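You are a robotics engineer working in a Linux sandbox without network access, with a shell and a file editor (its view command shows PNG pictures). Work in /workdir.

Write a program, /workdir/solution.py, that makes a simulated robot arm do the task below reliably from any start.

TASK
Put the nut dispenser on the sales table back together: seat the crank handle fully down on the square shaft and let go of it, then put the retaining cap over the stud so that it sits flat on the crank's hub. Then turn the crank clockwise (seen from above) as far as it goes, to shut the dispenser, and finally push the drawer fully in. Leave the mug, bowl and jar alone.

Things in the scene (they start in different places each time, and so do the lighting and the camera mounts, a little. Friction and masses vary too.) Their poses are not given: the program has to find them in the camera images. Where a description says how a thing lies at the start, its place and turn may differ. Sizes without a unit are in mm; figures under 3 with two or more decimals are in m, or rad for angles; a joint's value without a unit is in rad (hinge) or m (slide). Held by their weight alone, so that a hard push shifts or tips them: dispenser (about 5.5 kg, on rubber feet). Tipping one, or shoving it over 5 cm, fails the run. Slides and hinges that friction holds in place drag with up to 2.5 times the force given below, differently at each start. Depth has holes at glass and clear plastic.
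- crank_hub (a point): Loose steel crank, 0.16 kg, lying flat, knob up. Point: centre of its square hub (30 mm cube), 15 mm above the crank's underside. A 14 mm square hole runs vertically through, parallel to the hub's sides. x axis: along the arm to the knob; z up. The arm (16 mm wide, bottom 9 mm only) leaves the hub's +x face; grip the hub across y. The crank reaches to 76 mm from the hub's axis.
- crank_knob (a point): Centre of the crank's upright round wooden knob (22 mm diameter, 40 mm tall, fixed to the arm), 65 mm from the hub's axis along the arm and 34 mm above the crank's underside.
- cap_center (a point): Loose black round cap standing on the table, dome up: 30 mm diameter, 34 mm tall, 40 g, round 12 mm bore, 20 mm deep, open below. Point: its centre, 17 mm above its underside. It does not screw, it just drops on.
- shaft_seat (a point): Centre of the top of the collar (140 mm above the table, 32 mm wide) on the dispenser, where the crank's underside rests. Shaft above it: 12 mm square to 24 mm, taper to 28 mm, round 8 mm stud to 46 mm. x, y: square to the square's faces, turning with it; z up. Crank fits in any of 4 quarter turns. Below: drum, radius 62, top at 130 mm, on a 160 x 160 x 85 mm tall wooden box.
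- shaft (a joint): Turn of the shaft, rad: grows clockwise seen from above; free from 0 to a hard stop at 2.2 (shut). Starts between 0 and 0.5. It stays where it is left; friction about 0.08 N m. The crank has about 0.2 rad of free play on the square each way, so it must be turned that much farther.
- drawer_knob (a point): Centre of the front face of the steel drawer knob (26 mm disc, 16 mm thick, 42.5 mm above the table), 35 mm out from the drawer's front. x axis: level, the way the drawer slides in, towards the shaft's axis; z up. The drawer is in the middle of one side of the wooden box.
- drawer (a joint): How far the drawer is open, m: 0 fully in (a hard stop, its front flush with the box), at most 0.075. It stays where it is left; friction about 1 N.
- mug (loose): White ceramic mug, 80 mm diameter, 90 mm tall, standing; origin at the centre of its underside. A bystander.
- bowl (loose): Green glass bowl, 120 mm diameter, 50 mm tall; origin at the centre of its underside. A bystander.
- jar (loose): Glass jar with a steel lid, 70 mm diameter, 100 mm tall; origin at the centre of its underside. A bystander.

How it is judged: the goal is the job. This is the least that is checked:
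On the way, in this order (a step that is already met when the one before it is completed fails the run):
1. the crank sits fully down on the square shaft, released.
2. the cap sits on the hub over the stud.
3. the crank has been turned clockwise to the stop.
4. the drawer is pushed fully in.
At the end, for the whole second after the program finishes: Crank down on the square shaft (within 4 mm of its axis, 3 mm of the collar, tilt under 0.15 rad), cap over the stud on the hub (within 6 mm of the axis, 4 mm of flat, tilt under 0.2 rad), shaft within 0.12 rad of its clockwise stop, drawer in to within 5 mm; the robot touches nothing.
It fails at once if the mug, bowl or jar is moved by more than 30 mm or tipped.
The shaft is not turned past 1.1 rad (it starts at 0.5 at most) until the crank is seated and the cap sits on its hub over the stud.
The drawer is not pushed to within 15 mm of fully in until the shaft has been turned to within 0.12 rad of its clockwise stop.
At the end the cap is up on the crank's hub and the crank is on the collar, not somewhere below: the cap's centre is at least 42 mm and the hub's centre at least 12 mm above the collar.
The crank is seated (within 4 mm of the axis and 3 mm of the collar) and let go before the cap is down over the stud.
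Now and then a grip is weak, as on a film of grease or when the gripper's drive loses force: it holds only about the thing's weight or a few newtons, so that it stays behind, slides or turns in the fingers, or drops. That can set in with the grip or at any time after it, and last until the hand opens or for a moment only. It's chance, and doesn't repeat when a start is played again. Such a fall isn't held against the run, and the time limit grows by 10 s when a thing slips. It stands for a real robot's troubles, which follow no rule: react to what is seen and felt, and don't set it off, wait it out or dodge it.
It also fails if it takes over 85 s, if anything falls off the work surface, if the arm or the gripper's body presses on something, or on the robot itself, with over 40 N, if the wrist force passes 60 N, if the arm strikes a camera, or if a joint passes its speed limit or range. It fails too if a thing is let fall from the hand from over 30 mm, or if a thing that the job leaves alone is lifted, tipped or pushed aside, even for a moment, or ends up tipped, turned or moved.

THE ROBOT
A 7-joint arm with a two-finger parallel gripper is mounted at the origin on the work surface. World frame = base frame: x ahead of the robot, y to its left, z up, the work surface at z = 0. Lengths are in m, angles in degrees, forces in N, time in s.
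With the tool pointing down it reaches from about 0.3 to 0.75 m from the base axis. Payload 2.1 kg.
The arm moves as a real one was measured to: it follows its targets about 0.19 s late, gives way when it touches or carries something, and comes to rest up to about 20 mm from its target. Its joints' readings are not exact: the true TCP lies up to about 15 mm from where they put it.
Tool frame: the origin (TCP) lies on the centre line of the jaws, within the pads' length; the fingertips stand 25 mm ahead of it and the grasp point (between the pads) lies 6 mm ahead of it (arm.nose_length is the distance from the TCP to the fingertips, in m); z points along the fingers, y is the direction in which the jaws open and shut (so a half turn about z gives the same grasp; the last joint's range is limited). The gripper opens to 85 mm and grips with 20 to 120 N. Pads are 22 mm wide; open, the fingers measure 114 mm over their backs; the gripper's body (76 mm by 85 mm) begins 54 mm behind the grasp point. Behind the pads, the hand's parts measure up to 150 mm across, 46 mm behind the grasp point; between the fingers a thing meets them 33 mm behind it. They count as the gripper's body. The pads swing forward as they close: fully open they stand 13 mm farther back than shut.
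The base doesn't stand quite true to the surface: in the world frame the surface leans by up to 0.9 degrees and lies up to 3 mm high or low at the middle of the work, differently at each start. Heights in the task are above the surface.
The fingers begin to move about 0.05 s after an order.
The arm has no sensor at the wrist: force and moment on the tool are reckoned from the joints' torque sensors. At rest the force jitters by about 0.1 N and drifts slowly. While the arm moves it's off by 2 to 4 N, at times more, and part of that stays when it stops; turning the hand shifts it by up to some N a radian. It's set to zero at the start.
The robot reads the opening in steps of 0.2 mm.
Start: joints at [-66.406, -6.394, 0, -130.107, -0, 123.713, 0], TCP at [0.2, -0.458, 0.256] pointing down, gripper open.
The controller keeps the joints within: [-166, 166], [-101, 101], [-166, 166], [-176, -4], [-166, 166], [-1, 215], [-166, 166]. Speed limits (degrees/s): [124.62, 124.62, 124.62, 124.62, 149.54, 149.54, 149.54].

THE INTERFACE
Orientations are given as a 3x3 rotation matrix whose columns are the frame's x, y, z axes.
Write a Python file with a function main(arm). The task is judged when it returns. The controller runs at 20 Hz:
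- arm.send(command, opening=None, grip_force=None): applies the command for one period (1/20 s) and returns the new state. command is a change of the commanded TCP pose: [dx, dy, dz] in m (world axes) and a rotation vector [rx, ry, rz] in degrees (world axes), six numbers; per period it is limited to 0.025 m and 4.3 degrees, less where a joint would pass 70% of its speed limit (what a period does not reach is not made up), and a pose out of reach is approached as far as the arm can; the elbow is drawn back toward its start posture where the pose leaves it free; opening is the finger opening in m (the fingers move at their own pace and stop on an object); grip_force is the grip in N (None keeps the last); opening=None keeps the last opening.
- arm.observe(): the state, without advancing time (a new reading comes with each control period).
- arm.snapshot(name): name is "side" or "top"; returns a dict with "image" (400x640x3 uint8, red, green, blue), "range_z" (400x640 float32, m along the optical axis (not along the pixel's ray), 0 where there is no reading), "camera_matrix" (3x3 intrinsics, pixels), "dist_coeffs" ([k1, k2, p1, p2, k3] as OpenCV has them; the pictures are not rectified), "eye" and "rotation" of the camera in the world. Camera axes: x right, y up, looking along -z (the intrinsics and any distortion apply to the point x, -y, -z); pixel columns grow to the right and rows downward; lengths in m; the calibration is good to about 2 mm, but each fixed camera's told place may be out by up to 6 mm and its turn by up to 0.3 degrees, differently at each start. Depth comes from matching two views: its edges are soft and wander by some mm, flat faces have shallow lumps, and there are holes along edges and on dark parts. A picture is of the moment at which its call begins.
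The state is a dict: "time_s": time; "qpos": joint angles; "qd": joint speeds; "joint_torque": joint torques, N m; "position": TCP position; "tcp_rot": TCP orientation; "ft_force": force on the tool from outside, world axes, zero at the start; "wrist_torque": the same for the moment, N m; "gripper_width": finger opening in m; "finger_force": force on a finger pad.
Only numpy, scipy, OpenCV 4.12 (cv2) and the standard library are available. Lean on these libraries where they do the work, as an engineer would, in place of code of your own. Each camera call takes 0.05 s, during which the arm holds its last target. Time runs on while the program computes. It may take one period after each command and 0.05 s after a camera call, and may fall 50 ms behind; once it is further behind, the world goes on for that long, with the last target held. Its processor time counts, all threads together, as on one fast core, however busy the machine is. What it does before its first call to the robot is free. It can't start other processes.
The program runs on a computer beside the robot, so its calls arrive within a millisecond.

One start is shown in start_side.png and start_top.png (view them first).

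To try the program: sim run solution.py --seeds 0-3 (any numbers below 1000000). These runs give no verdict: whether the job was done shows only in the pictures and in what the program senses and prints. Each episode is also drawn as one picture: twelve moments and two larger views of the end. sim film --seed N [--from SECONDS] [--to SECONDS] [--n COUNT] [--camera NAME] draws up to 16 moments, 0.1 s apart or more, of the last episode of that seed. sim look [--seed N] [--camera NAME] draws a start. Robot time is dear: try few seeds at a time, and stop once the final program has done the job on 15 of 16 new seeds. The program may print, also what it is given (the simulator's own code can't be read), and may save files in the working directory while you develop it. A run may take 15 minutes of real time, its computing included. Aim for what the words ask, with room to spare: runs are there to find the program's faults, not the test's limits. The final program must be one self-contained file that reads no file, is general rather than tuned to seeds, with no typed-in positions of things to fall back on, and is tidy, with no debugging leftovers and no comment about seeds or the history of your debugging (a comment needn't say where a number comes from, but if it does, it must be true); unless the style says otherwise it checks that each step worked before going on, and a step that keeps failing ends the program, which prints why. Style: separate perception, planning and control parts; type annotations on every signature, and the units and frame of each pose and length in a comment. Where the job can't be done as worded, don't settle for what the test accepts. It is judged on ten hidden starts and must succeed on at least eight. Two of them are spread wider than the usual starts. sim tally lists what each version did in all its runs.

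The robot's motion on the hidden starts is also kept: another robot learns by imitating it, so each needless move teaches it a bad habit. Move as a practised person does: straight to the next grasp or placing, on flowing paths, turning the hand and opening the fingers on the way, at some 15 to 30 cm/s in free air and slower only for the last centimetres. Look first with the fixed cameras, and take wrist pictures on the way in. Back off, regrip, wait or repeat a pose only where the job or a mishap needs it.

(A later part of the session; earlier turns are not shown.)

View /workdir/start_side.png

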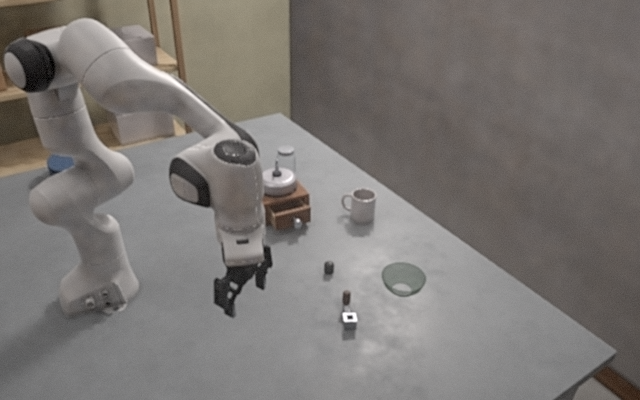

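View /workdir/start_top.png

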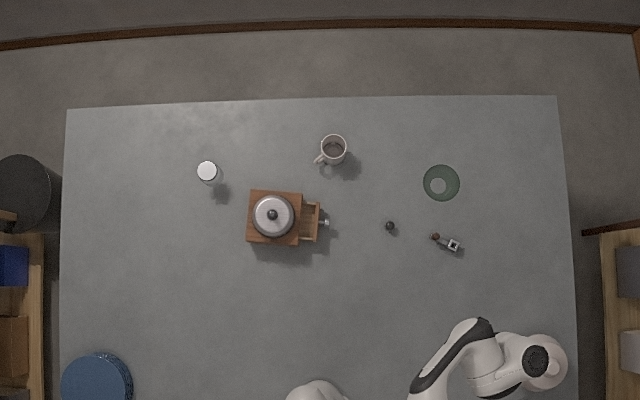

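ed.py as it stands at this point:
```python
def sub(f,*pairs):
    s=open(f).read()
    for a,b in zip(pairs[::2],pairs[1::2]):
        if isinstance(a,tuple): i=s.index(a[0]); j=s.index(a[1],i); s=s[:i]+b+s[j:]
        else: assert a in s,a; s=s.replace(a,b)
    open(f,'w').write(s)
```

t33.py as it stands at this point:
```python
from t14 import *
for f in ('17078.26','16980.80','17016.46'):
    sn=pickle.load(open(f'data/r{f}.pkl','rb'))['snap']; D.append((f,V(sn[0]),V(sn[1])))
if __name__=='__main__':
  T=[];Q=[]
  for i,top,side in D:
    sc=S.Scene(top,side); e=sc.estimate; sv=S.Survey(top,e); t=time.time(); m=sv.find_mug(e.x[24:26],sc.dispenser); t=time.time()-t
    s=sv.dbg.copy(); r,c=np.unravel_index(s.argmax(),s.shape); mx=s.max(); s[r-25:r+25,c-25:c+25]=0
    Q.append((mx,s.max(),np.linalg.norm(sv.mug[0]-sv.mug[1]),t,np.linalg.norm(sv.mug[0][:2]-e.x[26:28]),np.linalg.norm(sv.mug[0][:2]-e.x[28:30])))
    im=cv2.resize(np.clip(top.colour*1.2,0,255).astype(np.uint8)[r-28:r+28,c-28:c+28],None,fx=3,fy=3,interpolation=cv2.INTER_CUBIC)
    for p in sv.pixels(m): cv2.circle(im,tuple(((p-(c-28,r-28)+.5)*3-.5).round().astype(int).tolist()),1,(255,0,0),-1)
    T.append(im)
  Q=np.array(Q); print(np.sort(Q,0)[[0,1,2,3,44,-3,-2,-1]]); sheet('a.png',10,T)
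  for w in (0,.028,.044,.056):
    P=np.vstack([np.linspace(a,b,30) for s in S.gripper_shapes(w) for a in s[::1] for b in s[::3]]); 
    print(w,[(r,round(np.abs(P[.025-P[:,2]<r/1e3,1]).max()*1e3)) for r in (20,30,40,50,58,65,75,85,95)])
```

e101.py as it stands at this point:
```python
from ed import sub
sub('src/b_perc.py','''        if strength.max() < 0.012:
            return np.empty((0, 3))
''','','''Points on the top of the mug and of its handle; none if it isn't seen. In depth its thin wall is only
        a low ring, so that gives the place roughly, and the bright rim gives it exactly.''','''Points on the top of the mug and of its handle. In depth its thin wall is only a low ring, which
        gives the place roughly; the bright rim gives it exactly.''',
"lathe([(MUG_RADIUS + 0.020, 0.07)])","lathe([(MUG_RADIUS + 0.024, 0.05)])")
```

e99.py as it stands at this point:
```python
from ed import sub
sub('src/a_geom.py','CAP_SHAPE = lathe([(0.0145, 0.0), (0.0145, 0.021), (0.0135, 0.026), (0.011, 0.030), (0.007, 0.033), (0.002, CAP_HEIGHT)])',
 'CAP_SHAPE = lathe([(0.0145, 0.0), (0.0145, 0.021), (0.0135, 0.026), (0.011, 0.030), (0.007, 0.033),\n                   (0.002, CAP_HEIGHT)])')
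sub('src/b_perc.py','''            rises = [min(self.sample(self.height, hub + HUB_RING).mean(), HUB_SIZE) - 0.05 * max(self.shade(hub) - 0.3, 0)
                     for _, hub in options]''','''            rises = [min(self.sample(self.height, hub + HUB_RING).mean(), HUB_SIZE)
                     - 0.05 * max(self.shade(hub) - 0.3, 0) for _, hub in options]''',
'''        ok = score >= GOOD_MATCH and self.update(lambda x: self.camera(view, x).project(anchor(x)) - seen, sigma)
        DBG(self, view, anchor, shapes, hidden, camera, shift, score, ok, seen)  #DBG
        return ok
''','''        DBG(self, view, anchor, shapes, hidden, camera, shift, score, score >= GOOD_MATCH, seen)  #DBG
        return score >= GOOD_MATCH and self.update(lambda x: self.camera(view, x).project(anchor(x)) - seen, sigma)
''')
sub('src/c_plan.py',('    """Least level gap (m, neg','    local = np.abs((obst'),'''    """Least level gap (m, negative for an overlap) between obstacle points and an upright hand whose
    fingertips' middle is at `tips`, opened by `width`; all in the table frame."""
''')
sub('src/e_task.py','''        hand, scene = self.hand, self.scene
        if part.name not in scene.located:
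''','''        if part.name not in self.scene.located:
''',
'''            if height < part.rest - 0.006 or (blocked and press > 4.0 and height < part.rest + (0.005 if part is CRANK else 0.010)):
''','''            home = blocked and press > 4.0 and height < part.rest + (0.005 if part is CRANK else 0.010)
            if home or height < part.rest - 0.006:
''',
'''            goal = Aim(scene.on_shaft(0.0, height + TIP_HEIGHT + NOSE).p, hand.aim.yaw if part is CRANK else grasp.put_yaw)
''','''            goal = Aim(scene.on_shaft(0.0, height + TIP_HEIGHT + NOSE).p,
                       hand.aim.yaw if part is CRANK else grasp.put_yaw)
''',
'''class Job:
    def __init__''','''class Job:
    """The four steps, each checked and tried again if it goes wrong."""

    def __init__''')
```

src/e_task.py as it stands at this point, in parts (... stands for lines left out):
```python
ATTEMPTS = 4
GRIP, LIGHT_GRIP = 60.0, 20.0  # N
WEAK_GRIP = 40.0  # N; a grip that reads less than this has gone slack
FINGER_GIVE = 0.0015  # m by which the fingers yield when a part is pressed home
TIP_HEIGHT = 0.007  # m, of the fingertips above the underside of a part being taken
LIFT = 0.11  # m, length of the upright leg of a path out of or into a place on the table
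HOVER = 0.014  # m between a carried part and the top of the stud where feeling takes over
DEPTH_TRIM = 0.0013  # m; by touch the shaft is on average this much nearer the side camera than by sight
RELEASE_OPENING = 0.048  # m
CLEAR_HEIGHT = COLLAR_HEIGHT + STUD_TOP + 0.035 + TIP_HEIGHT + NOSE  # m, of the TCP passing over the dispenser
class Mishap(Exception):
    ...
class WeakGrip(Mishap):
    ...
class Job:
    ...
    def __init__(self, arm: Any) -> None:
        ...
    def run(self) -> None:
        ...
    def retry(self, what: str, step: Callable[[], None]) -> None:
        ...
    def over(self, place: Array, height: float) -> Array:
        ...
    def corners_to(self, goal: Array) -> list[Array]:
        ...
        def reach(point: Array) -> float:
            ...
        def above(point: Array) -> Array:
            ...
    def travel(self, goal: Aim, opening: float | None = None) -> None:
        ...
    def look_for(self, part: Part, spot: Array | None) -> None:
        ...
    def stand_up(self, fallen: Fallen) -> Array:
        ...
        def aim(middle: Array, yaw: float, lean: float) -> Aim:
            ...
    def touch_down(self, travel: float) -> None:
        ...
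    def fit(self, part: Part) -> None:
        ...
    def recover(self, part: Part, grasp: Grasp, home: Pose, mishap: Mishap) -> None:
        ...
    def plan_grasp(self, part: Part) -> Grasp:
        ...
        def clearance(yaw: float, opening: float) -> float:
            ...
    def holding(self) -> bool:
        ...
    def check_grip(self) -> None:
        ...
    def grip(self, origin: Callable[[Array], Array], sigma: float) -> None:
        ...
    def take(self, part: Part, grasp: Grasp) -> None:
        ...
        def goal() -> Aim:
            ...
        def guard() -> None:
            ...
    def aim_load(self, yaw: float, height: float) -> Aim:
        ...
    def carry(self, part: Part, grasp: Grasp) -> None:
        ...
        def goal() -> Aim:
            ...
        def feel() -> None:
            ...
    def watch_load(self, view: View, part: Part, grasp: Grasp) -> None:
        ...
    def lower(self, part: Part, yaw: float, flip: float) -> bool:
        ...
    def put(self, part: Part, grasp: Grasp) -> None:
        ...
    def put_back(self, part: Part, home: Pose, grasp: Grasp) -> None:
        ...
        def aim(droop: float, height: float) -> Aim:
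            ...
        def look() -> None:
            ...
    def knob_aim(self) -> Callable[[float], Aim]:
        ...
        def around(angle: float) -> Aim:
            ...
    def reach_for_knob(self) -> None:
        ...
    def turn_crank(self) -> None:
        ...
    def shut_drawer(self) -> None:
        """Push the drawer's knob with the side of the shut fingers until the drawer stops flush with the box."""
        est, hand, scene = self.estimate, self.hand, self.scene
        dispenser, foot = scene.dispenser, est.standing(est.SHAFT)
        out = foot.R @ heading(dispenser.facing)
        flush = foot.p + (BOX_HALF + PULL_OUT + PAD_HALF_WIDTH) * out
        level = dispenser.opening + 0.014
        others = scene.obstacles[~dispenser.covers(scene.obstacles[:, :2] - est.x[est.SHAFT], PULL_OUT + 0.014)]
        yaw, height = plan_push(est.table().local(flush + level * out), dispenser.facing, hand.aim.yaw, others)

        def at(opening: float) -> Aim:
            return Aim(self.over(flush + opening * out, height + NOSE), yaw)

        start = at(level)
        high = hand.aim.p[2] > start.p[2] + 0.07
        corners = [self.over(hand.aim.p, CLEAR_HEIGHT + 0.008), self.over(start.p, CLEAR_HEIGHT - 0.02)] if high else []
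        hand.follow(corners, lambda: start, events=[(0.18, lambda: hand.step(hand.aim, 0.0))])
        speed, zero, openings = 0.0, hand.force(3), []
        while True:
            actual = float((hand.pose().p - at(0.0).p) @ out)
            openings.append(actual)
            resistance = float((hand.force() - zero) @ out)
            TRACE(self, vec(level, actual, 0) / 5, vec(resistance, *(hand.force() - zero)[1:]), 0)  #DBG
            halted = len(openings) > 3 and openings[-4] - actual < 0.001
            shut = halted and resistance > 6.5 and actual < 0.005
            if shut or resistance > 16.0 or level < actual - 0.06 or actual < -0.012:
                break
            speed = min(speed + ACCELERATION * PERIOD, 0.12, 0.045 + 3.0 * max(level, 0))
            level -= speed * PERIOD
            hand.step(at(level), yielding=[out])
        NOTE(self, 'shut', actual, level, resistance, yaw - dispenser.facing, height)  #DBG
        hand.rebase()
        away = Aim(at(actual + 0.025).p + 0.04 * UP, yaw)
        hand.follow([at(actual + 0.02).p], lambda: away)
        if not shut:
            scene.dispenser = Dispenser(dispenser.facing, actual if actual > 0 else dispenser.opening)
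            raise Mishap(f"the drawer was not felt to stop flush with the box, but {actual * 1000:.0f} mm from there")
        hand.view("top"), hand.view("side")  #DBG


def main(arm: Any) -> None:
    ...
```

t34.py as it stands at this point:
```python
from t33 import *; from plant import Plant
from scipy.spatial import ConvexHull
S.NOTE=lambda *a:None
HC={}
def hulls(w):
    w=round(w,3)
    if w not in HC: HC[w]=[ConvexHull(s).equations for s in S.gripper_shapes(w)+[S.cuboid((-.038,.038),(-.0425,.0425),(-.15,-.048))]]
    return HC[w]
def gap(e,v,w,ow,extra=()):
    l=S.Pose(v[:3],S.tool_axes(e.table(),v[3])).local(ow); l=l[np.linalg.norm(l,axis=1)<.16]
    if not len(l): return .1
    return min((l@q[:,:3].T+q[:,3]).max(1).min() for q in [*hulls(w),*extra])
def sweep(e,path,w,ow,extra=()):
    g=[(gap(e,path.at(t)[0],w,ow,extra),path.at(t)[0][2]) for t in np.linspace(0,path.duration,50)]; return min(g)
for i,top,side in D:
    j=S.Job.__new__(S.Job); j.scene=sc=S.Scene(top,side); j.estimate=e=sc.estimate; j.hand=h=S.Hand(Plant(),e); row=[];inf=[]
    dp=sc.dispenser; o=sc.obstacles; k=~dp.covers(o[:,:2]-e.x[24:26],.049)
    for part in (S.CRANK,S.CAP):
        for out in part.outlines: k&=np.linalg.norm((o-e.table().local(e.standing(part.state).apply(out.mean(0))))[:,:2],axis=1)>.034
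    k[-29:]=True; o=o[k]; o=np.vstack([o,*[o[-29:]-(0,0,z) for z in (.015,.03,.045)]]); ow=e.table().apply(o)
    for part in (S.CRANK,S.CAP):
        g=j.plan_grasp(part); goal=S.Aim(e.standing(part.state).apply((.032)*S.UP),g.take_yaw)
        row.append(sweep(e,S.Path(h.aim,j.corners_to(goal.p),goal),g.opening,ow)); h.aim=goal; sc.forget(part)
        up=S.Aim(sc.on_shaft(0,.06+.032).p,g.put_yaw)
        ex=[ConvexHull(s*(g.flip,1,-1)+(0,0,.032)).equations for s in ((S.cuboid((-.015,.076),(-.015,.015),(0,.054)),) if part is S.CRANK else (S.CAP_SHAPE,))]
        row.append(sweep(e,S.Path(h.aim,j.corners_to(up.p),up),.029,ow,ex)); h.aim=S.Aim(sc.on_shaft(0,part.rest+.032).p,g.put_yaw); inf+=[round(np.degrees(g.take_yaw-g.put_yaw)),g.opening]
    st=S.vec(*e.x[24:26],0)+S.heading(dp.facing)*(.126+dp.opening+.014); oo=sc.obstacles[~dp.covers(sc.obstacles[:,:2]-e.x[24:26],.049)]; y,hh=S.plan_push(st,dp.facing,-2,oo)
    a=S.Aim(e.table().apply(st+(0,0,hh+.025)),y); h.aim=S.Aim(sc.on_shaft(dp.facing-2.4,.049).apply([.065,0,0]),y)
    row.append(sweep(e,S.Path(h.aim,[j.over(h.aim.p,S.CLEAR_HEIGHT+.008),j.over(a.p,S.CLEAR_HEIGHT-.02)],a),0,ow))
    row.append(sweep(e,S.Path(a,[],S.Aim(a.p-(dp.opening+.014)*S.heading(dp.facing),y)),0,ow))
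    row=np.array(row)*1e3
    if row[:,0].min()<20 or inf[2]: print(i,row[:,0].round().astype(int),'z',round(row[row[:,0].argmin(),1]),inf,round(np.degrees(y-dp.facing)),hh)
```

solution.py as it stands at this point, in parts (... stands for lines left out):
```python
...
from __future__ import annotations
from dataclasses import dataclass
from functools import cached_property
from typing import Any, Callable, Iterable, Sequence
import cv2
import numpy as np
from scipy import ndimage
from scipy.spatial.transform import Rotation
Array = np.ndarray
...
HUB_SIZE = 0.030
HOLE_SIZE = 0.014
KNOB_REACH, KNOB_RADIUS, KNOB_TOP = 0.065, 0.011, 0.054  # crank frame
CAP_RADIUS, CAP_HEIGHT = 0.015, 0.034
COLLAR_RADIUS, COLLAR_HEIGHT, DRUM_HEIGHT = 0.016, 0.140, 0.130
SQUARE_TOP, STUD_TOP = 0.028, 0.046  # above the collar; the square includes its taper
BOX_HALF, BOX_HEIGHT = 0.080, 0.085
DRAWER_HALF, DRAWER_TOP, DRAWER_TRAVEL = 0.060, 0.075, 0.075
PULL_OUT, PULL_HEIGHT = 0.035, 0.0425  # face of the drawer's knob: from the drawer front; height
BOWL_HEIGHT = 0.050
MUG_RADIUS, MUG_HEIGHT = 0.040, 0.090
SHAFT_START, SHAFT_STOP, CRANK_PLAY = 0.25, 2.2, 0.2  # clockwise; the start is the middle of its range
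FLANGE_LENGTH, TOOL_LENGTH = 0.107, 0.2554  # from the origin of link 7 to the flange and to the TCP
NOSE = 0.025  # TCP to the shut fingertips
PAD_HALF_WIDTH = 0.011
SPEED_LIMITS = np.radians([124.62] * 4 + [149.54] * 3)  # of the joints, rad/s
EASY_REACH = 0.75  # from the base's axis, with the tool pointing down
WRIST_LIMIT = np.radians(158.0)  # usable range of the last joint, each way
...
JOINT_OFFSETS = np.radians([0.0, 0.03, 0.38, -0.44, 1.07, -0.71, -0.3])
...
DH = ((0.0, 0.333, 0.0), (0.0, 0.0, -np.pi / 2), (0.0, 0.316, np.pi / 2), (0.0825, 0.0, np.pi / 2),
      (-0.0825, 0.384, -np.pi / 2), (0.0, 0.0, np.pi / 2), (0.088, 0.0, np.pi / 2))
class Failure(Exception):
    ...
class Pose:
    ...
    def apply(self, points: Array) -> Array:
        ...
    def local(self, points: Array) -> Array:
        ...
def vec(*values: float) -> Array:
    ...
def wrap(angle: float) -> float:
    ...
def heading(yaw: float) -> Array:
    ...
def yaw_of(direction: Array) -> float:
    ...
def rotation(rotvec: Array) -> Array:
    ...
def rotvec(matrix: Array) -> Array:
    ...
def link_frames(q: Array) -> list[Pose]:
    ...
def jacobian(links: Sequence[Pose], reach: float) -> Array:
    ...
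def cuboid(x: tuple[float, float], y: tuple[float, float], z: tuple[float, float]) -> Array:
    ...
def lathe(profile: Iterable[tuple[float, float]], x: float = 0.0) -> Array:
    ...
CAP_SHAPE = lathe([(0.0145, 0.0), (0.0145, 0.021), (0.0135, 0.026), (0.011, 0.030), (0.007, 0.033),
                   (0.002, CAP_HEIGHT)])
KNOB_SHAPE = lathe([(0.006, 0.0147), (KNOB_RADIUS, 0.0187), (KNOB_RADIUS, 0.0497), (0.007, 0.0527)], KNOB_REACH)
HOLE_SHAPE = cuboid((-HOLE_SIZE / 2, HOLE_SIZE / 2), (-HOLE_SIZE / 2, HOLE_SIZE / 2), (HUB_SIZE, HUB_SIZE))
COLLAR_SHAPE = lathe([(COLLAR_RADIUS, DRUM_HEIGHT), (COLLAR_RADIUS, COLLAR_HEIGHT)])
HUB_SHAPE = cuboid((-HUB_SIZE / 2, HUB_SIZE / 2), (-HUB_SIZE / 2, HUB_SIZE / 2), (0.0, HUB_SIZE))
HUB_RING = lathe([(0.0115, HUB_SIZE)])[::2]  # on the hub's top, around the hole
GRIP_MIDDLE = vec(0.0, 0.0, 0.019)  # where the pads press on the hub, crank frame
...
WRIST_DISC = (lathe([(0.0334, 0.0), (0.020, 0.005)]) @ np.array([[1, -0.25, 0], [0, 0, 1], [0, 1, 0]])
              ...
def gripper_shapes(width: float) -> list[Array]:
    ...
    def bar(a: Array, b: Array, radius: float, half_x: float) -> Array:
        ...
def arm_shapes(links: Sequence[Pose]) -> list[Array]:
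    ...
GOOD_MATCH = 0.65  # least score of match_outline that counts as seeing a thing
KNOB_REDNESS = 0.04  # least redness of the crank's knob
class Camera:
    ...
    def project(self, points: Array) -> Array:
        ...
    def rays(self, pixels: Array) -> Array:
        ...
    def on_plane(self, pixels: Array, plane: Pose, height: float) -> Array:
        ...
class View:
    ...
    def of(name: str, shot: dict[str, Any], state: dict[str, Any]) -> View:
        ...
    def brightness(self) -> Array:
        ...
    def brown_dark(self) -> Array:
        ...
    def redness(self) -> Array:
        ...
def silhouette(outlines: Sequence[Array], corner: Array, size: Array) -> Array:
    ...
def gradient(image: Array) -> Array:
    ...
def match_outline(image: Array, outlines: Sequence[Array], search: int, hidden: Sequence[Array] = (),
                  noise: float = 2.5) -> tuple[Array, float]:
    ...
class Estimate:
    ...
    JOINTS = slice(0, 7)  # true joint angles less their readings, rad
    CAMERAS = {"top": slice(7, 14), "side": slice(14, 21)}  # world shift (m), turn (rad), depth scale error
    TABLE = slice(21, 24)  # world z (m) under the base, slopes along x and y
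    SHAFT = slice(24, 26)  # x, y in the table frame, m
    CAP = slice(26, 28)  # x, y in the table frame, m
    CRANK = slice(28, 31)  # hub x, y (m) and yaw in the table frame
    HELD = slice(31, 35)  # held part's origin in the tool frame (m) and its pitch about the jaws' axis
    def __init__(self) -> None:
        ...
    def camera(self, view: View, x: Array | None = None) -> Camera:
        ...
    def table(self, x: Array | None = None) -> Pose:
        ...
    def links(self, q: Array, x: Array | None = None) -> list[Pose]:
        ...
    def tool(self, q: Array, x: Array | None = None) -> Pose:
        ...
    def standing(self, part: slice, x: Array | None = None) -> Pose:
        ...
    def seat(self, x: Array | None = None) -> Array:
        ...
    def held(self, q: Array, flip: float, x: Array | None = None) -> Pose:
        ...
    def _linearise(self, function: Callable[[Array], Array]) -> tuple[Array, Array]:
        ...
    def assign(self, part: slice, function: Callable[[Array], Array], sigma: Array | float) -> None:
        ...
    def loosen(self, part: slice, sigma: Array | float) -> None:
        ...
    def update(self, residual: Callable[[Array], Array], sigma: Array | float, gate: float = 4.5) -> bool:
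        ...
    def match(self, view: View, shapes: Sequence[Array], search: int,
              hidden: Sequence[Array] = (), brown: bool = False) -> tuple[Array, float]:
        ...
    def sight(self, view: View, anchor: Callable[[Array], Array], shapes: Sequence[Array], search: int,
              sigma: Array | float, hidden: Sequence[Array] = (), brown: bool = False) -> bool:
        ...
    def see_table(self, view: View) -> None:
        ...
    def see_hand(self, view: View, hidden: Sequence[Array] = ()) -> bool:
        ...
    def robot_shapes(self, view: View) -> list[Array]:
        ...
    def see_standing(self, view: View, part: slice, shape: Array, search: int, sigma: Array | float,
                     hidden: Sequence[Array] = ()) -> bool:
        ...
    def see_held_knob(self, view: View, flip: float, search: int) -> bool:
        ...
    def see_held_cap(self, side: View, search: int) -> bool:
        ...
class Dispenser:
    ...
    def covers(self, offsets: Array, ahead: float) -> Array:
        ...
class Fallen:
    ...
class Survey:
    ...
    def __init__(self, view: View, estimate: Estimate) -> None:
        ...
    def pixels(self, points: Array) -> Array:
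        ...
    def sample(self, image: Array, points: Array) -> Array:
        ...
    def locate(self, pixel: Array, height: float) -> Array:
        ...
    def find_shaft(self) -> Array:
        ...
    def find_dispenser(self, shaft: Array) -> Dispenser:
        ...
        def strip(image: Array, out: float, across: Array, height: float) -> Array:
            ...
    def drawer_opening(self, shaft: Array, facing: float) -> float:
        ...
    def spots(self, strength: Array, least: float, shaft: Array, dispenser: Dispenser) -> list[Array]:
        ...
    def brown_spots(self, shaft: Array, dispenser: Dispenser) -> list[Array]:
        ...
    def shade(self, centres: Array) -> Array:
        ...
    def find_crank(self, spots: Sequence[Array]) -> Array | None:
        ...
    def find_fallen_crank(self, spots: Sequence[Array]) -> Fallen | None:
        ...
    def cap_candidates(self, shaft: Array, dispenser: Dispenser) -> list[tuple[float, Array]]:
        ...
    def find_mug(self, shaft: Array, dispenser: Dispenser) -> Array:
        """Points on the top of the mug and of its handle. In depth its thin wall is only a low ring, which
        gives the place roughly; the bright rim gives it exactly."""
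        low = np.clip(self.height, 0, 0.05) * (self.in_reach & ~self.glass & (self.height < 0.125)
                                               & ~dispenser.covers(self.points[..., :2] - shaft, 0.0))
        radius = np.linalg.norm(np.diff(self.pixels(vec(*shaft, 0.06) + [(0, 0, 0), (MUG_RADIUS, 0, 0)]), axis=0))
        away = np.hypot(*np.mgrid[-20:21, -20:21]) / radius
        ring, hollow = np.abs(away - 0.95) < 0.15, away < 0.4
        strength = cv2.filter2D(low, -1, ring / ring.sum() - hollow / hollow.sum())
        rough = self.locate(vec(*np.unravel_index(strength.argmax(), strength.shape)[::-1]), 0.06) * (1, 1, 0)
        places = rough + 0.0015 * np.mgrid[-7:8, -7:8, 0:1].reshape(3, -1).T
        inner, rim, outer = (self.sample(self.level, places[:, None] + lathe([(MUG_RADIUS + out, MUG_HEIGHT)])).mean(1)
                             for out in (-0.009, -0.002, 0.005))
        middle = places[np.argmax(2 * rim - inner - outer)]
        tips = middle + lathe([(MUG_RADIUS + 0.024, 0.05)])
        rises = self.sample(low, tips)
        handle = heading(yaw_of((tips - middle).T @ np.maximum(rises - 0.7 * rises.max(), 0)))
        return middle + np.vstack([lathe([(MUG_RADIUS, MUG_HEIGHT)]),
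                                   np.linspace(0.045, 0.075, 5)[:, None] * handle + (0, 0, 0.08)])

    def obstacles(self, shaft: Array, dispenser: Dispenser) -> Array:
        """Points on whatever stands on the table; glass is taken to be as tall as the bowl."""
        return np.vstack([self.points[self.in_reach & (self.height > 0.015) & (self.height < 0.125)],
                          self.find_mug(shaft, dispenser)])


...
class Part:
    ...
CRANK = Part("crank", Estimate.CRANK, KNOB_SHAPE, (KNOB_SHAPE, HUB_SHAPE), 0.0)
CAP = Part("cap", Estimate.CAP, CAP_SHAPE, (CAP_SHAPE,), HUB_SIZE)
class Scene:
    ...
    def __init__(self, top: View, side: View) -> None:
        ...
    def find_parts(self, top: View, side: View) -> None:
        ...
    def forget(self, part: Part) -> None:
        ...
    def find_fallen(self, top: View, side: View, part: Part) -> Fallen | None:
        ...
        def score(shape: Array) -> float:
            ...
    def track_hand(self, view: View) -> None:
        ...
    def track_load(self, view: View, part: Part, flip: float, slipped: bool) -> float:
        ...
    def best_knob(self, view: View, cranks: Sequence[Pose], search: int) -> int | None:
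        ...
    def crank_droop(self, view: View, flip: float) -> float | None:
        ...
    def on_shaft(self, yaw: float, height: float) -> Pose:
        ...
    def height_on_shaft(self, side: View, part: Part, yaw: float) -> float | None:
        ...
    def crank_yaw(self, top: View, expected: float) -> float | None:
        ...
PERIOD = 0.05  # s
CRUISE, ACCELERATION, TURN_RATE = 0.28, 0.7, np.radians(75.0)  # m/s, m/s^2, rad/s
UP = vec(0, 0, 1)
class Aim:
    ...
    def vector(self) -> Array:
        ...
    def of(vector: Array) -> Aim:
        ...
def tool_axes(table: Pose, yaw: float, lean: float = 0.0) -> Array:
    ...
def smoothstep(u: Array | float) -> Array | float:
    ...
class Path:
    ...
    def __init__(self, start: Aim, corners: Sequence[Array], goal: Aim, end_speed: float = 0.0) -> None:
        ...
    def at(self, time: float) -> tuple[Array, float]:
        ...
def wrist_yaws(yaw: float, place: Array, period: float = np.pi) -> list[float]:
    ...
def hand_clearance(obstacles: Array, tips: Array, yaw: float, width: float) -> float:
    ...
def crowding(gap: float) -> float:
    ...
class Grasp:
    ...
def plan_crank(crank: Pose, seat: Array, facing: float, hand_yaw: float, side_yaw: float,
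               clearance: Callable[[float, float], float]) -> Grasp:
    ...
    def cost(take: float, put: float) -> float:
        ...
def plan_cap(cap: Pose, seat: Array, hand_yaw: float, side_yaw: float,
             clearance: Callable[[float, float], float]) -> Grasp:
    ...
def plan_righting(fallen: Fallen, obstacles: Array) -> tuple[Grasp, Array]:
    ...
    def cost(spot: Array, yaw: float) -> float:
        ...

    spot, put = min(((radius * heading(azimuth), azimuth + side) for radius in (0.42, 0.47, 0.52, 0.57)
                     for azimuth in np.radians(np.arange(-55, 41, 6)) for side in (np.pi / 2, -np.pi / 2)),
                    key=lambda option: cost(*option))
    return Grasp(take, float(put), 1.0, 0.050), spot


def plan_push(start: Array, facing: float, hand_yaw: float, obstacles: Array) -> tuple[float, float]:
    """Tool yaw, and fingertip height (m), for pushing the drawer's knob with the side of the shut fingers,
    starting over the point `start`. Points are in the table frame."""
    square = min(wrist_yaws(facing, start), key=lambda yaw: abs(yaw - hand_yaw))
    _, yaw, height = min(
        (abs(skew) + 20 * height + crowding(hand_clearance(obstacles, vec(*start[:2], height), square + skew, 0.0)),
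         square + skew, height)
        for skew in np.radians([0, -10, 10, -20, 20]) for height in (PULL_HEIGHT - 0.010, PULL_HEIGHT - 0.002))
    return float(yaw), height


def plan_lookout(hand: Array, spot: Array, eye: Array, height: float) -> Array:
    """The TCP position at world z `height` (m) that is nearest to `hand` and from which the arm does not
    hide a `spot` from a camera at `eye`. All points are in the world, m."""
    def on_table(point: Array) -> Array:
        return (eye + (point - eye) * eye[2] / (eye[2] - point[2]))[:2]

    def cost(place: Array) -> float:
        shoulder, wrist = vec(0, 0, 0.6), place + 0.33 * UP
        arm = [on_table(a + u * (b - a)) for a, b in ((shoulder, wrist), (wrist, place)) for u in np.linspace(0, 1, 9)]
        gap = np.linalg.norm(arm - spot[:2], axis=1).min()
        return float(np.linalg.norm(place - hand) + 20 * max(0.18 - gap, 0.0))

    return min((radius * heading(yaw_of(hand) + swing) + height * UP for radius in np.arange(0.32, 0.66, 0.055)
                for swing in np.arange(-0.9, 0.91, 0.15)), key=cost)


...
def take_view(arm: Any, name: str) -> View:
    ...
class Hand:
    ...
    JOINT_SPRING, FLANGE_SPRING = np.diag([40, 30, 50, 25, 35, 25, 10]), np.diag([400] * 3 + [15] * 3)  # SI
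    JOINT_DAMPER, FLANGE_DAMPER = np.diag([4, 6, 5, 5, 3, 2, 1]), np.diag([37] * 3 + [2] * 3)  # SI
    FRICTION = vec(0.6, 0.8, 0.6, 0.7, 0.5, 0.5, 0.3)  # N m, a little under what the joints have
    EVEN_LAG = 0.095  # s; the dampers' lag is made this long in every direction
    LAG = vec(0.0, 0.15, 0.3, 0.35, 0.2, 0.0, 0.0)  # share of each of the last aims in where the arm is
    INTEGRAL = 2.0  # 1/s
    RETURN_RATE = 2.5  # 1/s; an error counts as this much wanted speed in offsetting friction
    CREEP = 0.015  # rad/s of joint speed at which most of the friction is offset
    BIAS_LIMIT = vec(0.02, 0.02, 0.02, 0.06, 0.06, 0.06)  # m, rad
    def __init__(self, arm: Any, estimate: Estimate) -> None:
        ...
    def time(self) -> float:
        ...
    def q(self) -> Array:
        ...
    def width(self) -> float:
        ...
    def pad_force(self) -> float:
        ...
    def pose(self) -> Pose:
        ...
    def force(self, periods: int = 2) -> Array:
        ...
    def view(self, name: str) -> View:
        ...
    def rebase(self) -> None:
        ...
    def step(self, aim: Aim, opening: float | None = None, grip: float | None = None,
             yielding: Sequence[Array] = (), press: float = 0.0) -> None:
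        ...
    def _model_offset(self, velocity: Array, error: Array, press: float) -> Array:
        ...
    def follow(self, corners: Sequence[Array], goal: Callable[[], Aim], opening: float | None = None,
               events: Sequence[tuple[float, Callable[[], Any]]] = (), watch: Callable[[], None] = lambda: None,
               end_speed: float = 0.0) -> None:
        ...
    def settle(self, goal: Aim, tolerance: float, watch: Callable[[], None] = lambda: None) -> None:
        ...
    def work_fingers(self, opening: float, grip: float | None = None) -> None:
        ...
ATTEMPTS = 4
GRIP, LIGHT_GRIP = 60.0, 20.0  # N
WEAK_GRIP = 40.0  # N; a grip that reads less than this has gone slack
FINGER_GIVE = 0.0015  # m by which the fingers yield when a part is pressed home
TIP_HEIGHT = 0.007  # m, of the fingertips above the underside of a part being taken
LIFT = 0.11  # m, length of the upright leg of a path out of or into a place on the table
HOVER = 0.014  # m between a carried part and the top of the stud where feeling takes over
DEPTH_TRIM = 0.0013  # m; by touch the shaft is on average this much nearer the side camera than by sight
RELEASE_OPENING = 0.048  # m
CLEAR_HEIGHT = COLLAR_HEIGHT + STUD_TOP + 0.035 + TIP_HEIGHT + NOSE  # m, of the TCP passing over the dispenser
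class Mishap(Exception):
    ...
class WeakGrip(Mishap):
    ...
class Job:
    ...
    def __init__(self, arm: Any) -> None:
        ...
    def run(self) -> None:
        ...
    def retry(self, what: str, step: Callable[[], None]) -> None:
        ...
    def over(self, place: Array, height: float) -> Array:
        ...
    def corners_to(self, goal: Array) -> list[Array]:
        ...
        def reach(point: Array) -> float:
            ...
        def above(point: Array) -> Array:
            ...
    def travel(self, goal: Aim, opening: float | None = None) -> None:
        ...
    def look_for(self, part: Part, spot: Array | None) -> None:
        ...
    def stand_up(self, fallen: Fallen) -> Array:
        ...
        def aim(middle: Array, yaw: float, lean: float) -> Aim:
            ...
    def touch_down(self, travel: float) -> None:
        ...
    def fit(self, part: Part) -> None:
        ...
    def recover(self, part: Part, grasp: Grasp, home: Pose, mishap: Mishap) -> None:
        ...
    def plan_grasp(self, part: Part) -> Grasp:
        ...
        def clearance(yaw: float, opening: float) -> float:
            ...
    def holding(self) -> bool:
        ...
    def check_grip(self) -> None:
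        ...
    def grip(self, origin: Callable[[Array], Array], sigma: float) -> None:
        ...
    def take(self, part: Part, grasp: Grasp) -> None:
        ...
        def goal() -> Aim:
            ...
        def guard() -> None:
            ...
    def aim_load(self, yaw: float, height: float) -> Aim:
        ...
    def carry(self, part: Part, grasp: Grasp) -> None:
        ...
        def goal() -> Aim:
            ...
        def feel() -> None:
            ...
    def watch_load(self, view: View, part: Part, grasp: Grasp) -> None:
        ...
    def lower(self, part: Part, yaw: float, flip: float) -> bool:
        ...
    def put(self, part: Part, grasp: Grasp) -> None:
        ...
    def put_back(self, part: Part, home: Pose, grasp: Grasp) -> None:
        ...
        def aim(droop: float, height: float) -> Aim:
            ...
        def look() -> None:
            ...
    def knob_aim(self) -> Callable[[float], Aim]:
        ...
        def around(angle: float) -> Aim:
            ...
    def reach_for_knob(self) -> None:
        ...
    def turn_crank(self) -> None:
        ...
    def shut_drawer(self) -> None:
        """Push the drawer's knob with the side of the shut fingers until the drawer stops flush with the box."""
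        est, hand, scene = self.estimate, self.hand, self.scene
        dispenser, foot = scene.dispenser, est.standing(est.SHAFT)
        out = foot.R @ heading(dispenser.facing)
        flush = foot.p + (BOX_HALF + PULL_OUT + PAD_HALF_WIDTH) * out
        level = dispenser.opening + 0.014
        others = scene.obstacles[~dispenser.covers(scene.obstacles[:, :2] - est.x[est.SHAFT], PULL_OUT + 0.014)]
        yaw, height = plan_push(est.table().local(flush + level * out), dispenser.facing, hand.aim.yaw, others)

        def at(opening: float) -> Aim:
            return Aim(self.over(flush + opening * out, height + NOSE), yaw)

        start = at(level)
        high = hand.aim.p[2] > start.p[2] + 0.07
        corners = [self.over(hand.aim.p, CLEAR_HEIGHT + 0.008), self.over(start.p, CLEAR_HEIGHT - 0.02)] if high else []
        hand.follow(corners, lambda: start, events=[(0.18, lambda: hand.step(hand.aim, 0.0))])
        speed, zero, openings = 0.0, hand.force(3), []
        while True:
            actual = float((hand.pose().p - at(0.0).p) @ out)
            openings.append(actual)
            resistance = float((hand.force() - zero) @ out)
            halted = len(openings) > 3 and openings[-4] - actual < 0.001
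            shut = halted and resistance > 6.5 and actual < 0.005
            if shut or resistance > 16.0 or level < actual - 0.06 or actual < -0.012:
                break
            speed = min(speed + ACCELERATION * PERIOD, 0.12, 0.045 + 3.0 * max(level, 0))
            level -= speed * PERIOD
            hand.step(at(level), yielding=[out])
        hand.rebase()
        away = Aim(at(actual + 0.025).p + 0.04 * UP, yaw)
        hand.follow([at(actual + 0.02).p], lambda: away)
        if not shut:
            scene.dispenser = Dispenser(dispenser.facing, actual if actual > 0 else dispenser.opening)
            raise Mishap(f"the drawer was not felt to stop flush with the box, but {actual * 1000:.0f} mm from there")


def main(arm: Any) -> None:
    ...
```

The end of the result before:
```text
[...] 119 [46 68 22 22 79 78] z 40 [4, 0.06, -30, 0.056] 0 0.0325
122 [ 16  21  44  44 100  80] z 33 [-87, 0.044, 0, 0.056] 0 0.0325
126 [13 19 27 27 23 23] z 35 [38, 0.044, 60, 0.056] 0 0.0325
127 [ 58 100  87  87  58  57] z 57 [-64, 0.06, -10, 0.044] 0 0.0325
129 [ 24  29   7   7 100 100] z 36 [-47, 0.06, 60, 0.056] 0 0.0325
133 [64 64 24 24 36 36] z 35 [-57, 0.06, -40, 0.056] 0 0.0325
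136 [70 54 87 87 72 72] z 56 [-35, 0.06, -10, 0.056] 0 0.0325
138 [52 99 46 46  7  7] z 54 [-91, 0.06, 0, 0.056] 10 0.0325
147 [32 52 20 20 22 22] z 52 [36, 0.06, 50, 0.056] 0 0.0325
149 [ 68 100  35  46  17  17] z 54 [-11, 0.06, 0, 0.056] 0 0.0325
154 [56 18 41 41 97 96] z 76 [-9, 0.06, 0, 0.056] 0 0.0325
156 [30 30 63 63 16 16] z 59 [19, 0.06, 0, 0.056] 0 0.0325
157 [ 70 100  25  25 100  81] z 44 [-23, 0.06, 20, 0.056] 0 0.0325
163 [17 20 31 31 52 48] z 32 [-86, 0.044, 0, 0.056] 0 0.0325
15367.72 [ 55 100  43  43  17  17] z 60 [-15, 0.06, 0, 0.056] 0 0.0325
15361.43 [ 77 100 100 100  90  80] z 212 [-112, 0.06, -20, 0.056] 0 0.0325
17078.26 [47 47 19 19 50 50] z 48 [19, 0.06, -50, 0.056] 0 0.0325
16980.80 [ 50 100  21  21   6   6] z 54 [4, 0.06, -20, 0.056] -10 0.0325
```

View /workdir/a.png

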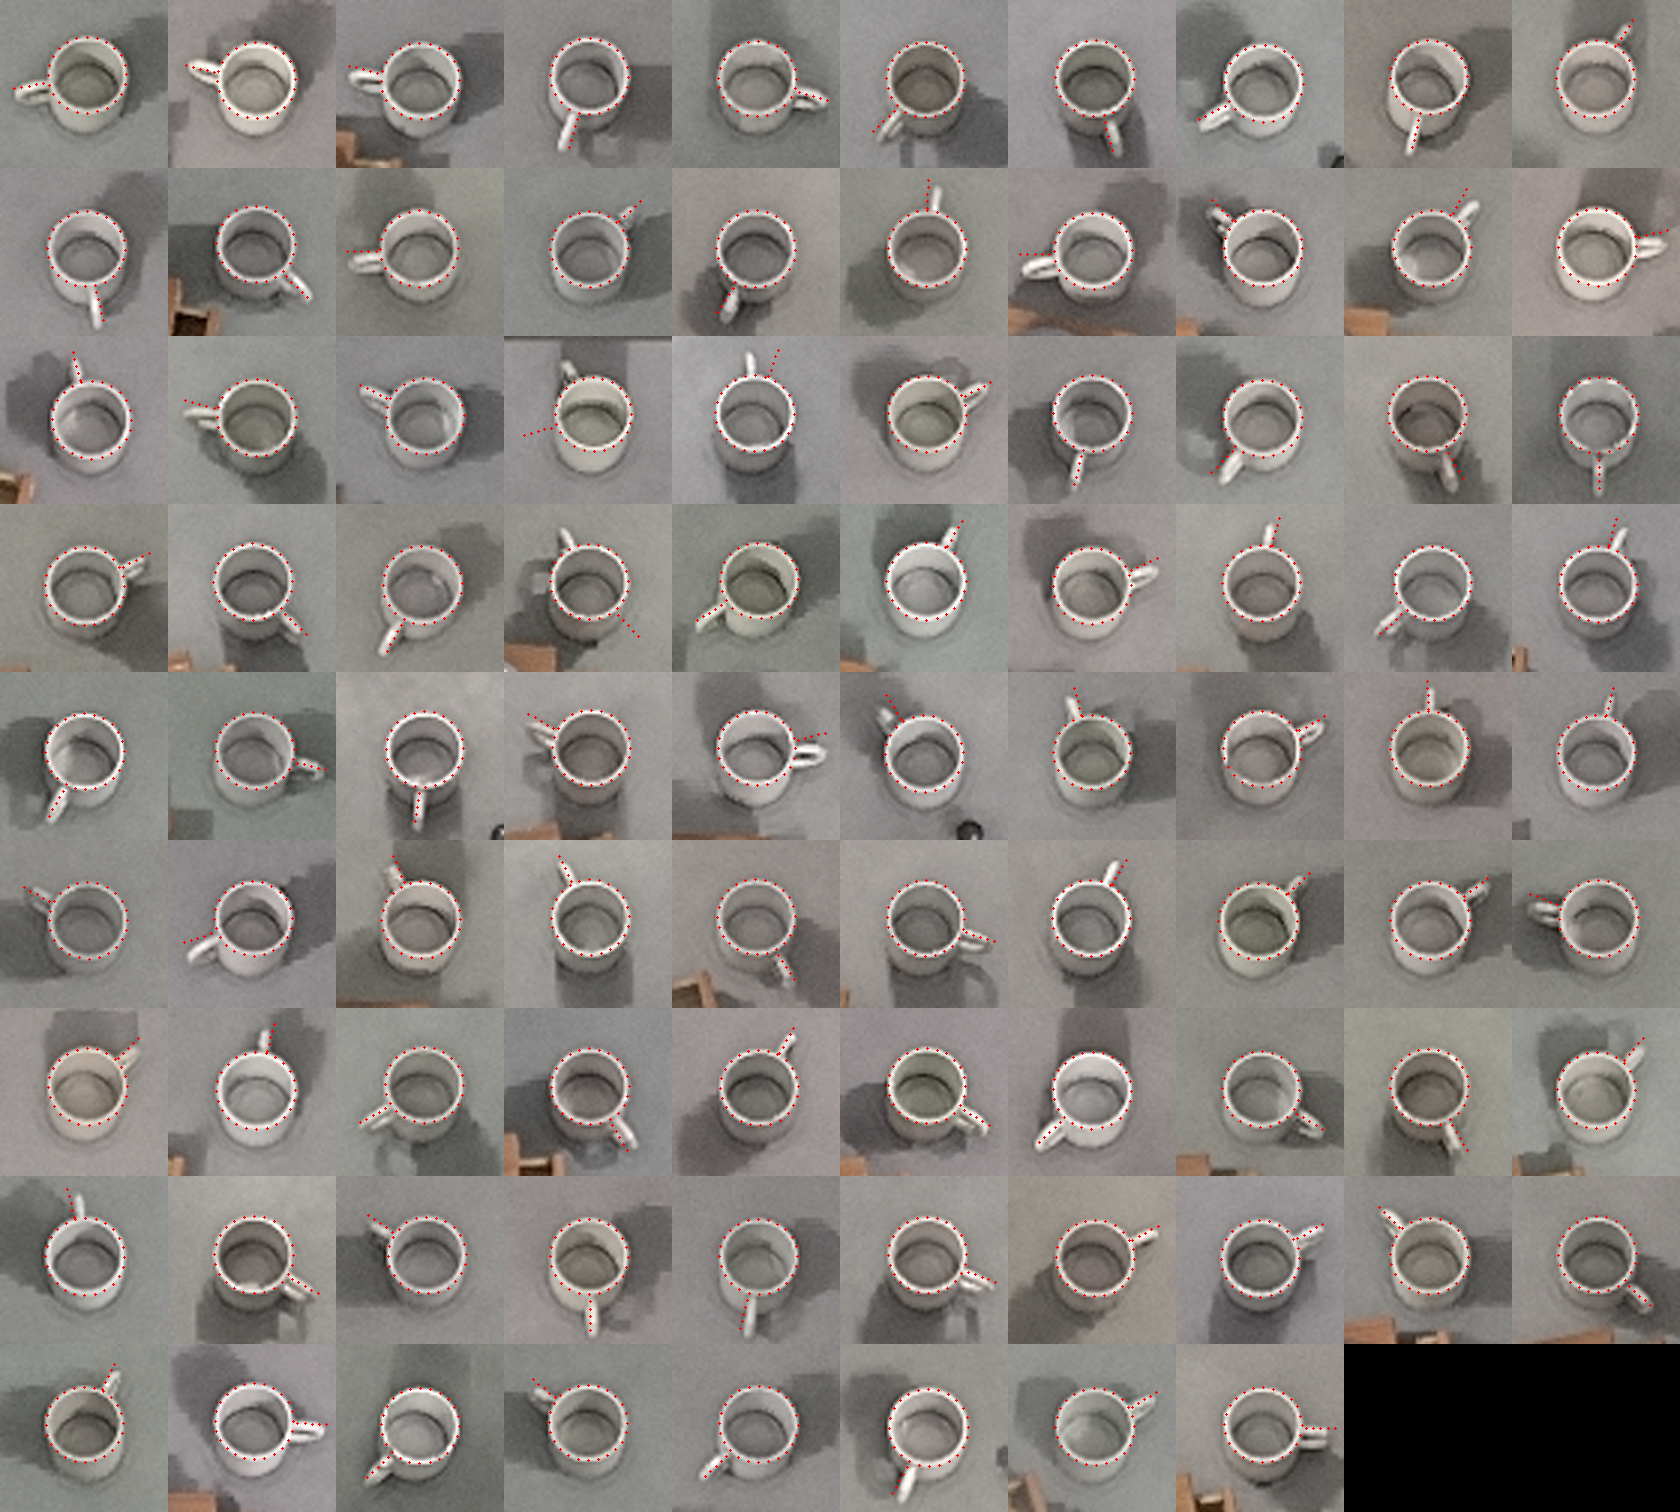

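```bash
cd /workdir && cat > e102.py <<'E'
from ed import sub
sub('src/b_perc.py',("        tips = middle + lathe([(MUG_RADIUS + 0.024","    def obstacles(self, shaft"),'''        spokes = np.array([np.outer(np.linspace(0.050, 0.072, 5), heading(yaw)) for yaw in np.radians(np.arange(0, 360, 5))])
        bright, raised = (self.sample(image, middle + spokes + (0, 0, 0.065)).mean(1) for image in (self.level, low))
        handle = spokes[np.argmax(bright - np.maximum(np.roll(bright, 4), np.roll(bright, -4)) + 8 * raised)]
        return middle + np.vstack([lathe([(MUG_RADIUS, MUG_HEIGHT)]), handle + (0, 0, 0.08)])

''','''        spokes = np.array([np.outer(np.linspace(0.050, 0.072, 5), heading(yaw)) for yaw in np.radians(np.arange(0, 360, 5))])
''','''        spokes = np.array([np.outer(np.linspace(0.050, 0.072, 5), heading(yaw))
                           for yaw in np.radians(np.arange(0, 360, 5))])
''')
sub('src/c_plan.py',('def plan_push(','def plan_lookout('),'''def plan_push(start: Array, end: Array, hand_yaw: float, obstacles: Array) -> tuple[float, Array]:
    """Tool yaw for pushing the drawer's knob from `start` to `end` with the side of the shut fingers, and by how
    much to step aside from that line to keep clear of a neighbour. Points are the fingertips', table frame, m."""
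    along = yaw_of(start - end)
    square = min(wrist_yaws(along, start), key=lambda yaw: abs(yaw - hand_yaw))
    near = obstacles[np.linalg.norm(obstacles - start, axis=1) < 0.16]

    def cost(yaw: float, aside: Array) -> float:
        gap = min(hand_clearance(near, tips + aside, yaw, 0.0) for tips in np.linspace(start, end, 3))
        return abs(yaw - square) + 20 * float(np.linalg.norm(aside)) + crowding(gap)

    return min(((square + skew, step * heading(along + np.pi / 2)) for skew in np.radians([0, -15, 15])
                for step in (0.0, -0.009, 0.009)), key=lambda option: cost(*option))


''')
sub('src/e_task.py',("        flush = foot.p + (BOX_HALF","        start = at(level)"),'''        flush = foot.p + (BOX_HALF + PULL_OUT + PAD_HALF_WIDTH) * out + (PULL_HEIGHT - 0.008) * foot.R[:, 2]
        level = dispenser.opening + 0.014
        others = scene.obstacles[~dispenser.covers(scene.obstacles[:, :2] - est.x[est.SHAFT], PULL_OUT + 0.014)]
        yaw, aside = plan_push(*est.table().local([flush + level * out, flush]), hand.aim.yaw, others)

        def at(opening: float) -> Aim:
            return Aim(flush + opening * out + foot.R @ (aside + NOSE * UP), yaw)

''',"yaw - dispenser.facing, height)","yaw - dispenser.facing, aside)")
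E
python3 e102.py; python3 build.py; python3 -m pyflakes solution.py; awk 'length>120' solution.py; python3 t33.py | head -0
python3 - <<'E'
s=open('t34.py').read()
s=s.replace("y,hh=S.plan_push(st,dp.facing,-2,oo)","st[2]=.0345; t0=time.time(); y,hh=S.plan_push(st,st-(dp.opening+.014)*S.heading(dp.facing),-2,oo); t0=time.time()-t0").replace("st+(0,0,hh+.025)","st+hh+(0,0,.025)").replace("or inf[2]:","or hh.any() or abs(y-dp.facing)>.01:").replace("dp.facing)),hh)","dp.facing)),hh,round(t0,3))")
open('t34.py','w').write(s)
E
python3 t33.py >/dev/null; python3 t34.py
```

View /workdir/a.png

```text
1 [32 43 75 74 18 17] z 57 [57, 0.06, 0, 0.056] 15 [0. 0. 0.] 0.003
7 [ 60 100  20  20 100 100] z 31 [1, 0.06, 40, 0.056] 0 [0. 0. 0.] 0.002
14 [ 16  20 100 100  46  46] z 33 [-97, 0.044, 0, 0.056] 0 [0. 0. 0.] 0.002
104 [ 9 12 75 75 33 32] z 25 [61, 0.044, 0, 0.056] 0 [ 0. -0.  0.] 0.002
122 [ 16  21  44  44 100  82] z 33 [-87, 0.044, 0, 0.056] 0 [ 0. -0.  0.] 0.002
126 [13 19 24 24 23 23] z 35 [38, 0.044, 60, 0.056] 0 [0. 0. 0.] 0.002
129 [ 24  29   7   7 100 100] z 36 [-47, 0.06, 60, 0.056] 0 [0. 0. 0.] 0.001
138 [52 99 46 46 13 13] z 56 [-91, 0.06, 0, 0.056] 15 [-0.0086 -0.0026 -0.    ] 0.002
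147 [32 52 18 18 28 27] z 52 [36, 0.06, 40, 0.056] 0 [0. 0. 0.] 0.002
149 [ 68 100  35  46  19  19] z 56 [-11, 0.06, 0, 0.056] 0 [0. 0. 0.] 0.002
154 [56 18 41 41 97 96] z 76 [-9, 0.06, 0, 0.056] 0 [ 0. -0.  0.] 0.002
156 [30 30 63 63 18 18] z 61 [19, 0.06, 0, 0.056] 0 [ 0. -0.  0.] 0.002
163 [17 20 31 31 54 51] z 32 [-86, 0.044, 0, 0.056] 0 [0. 0. 0.] 0.002
15367.72 [ 55 100  42  44  19  19] z 62 [-15, 0.06, 0, 0.056] 0 [0. 0. 0.] 0.002
17078.26 [47 47 19 19 56 56] z 48 [19, 0.06, -50, 0.056] 0 [0. 0. 0.] 0.002
16980.80 [ 50 100  21  21  14  14] z 56 [4, 0.06, -20, 0.056] 0 [-0.0087 -0.0023 -0.    ] 0.003
Exception ignored on flushing sys.stdout:
BrokenPipeError: [Errno 32] Broken pipe
```

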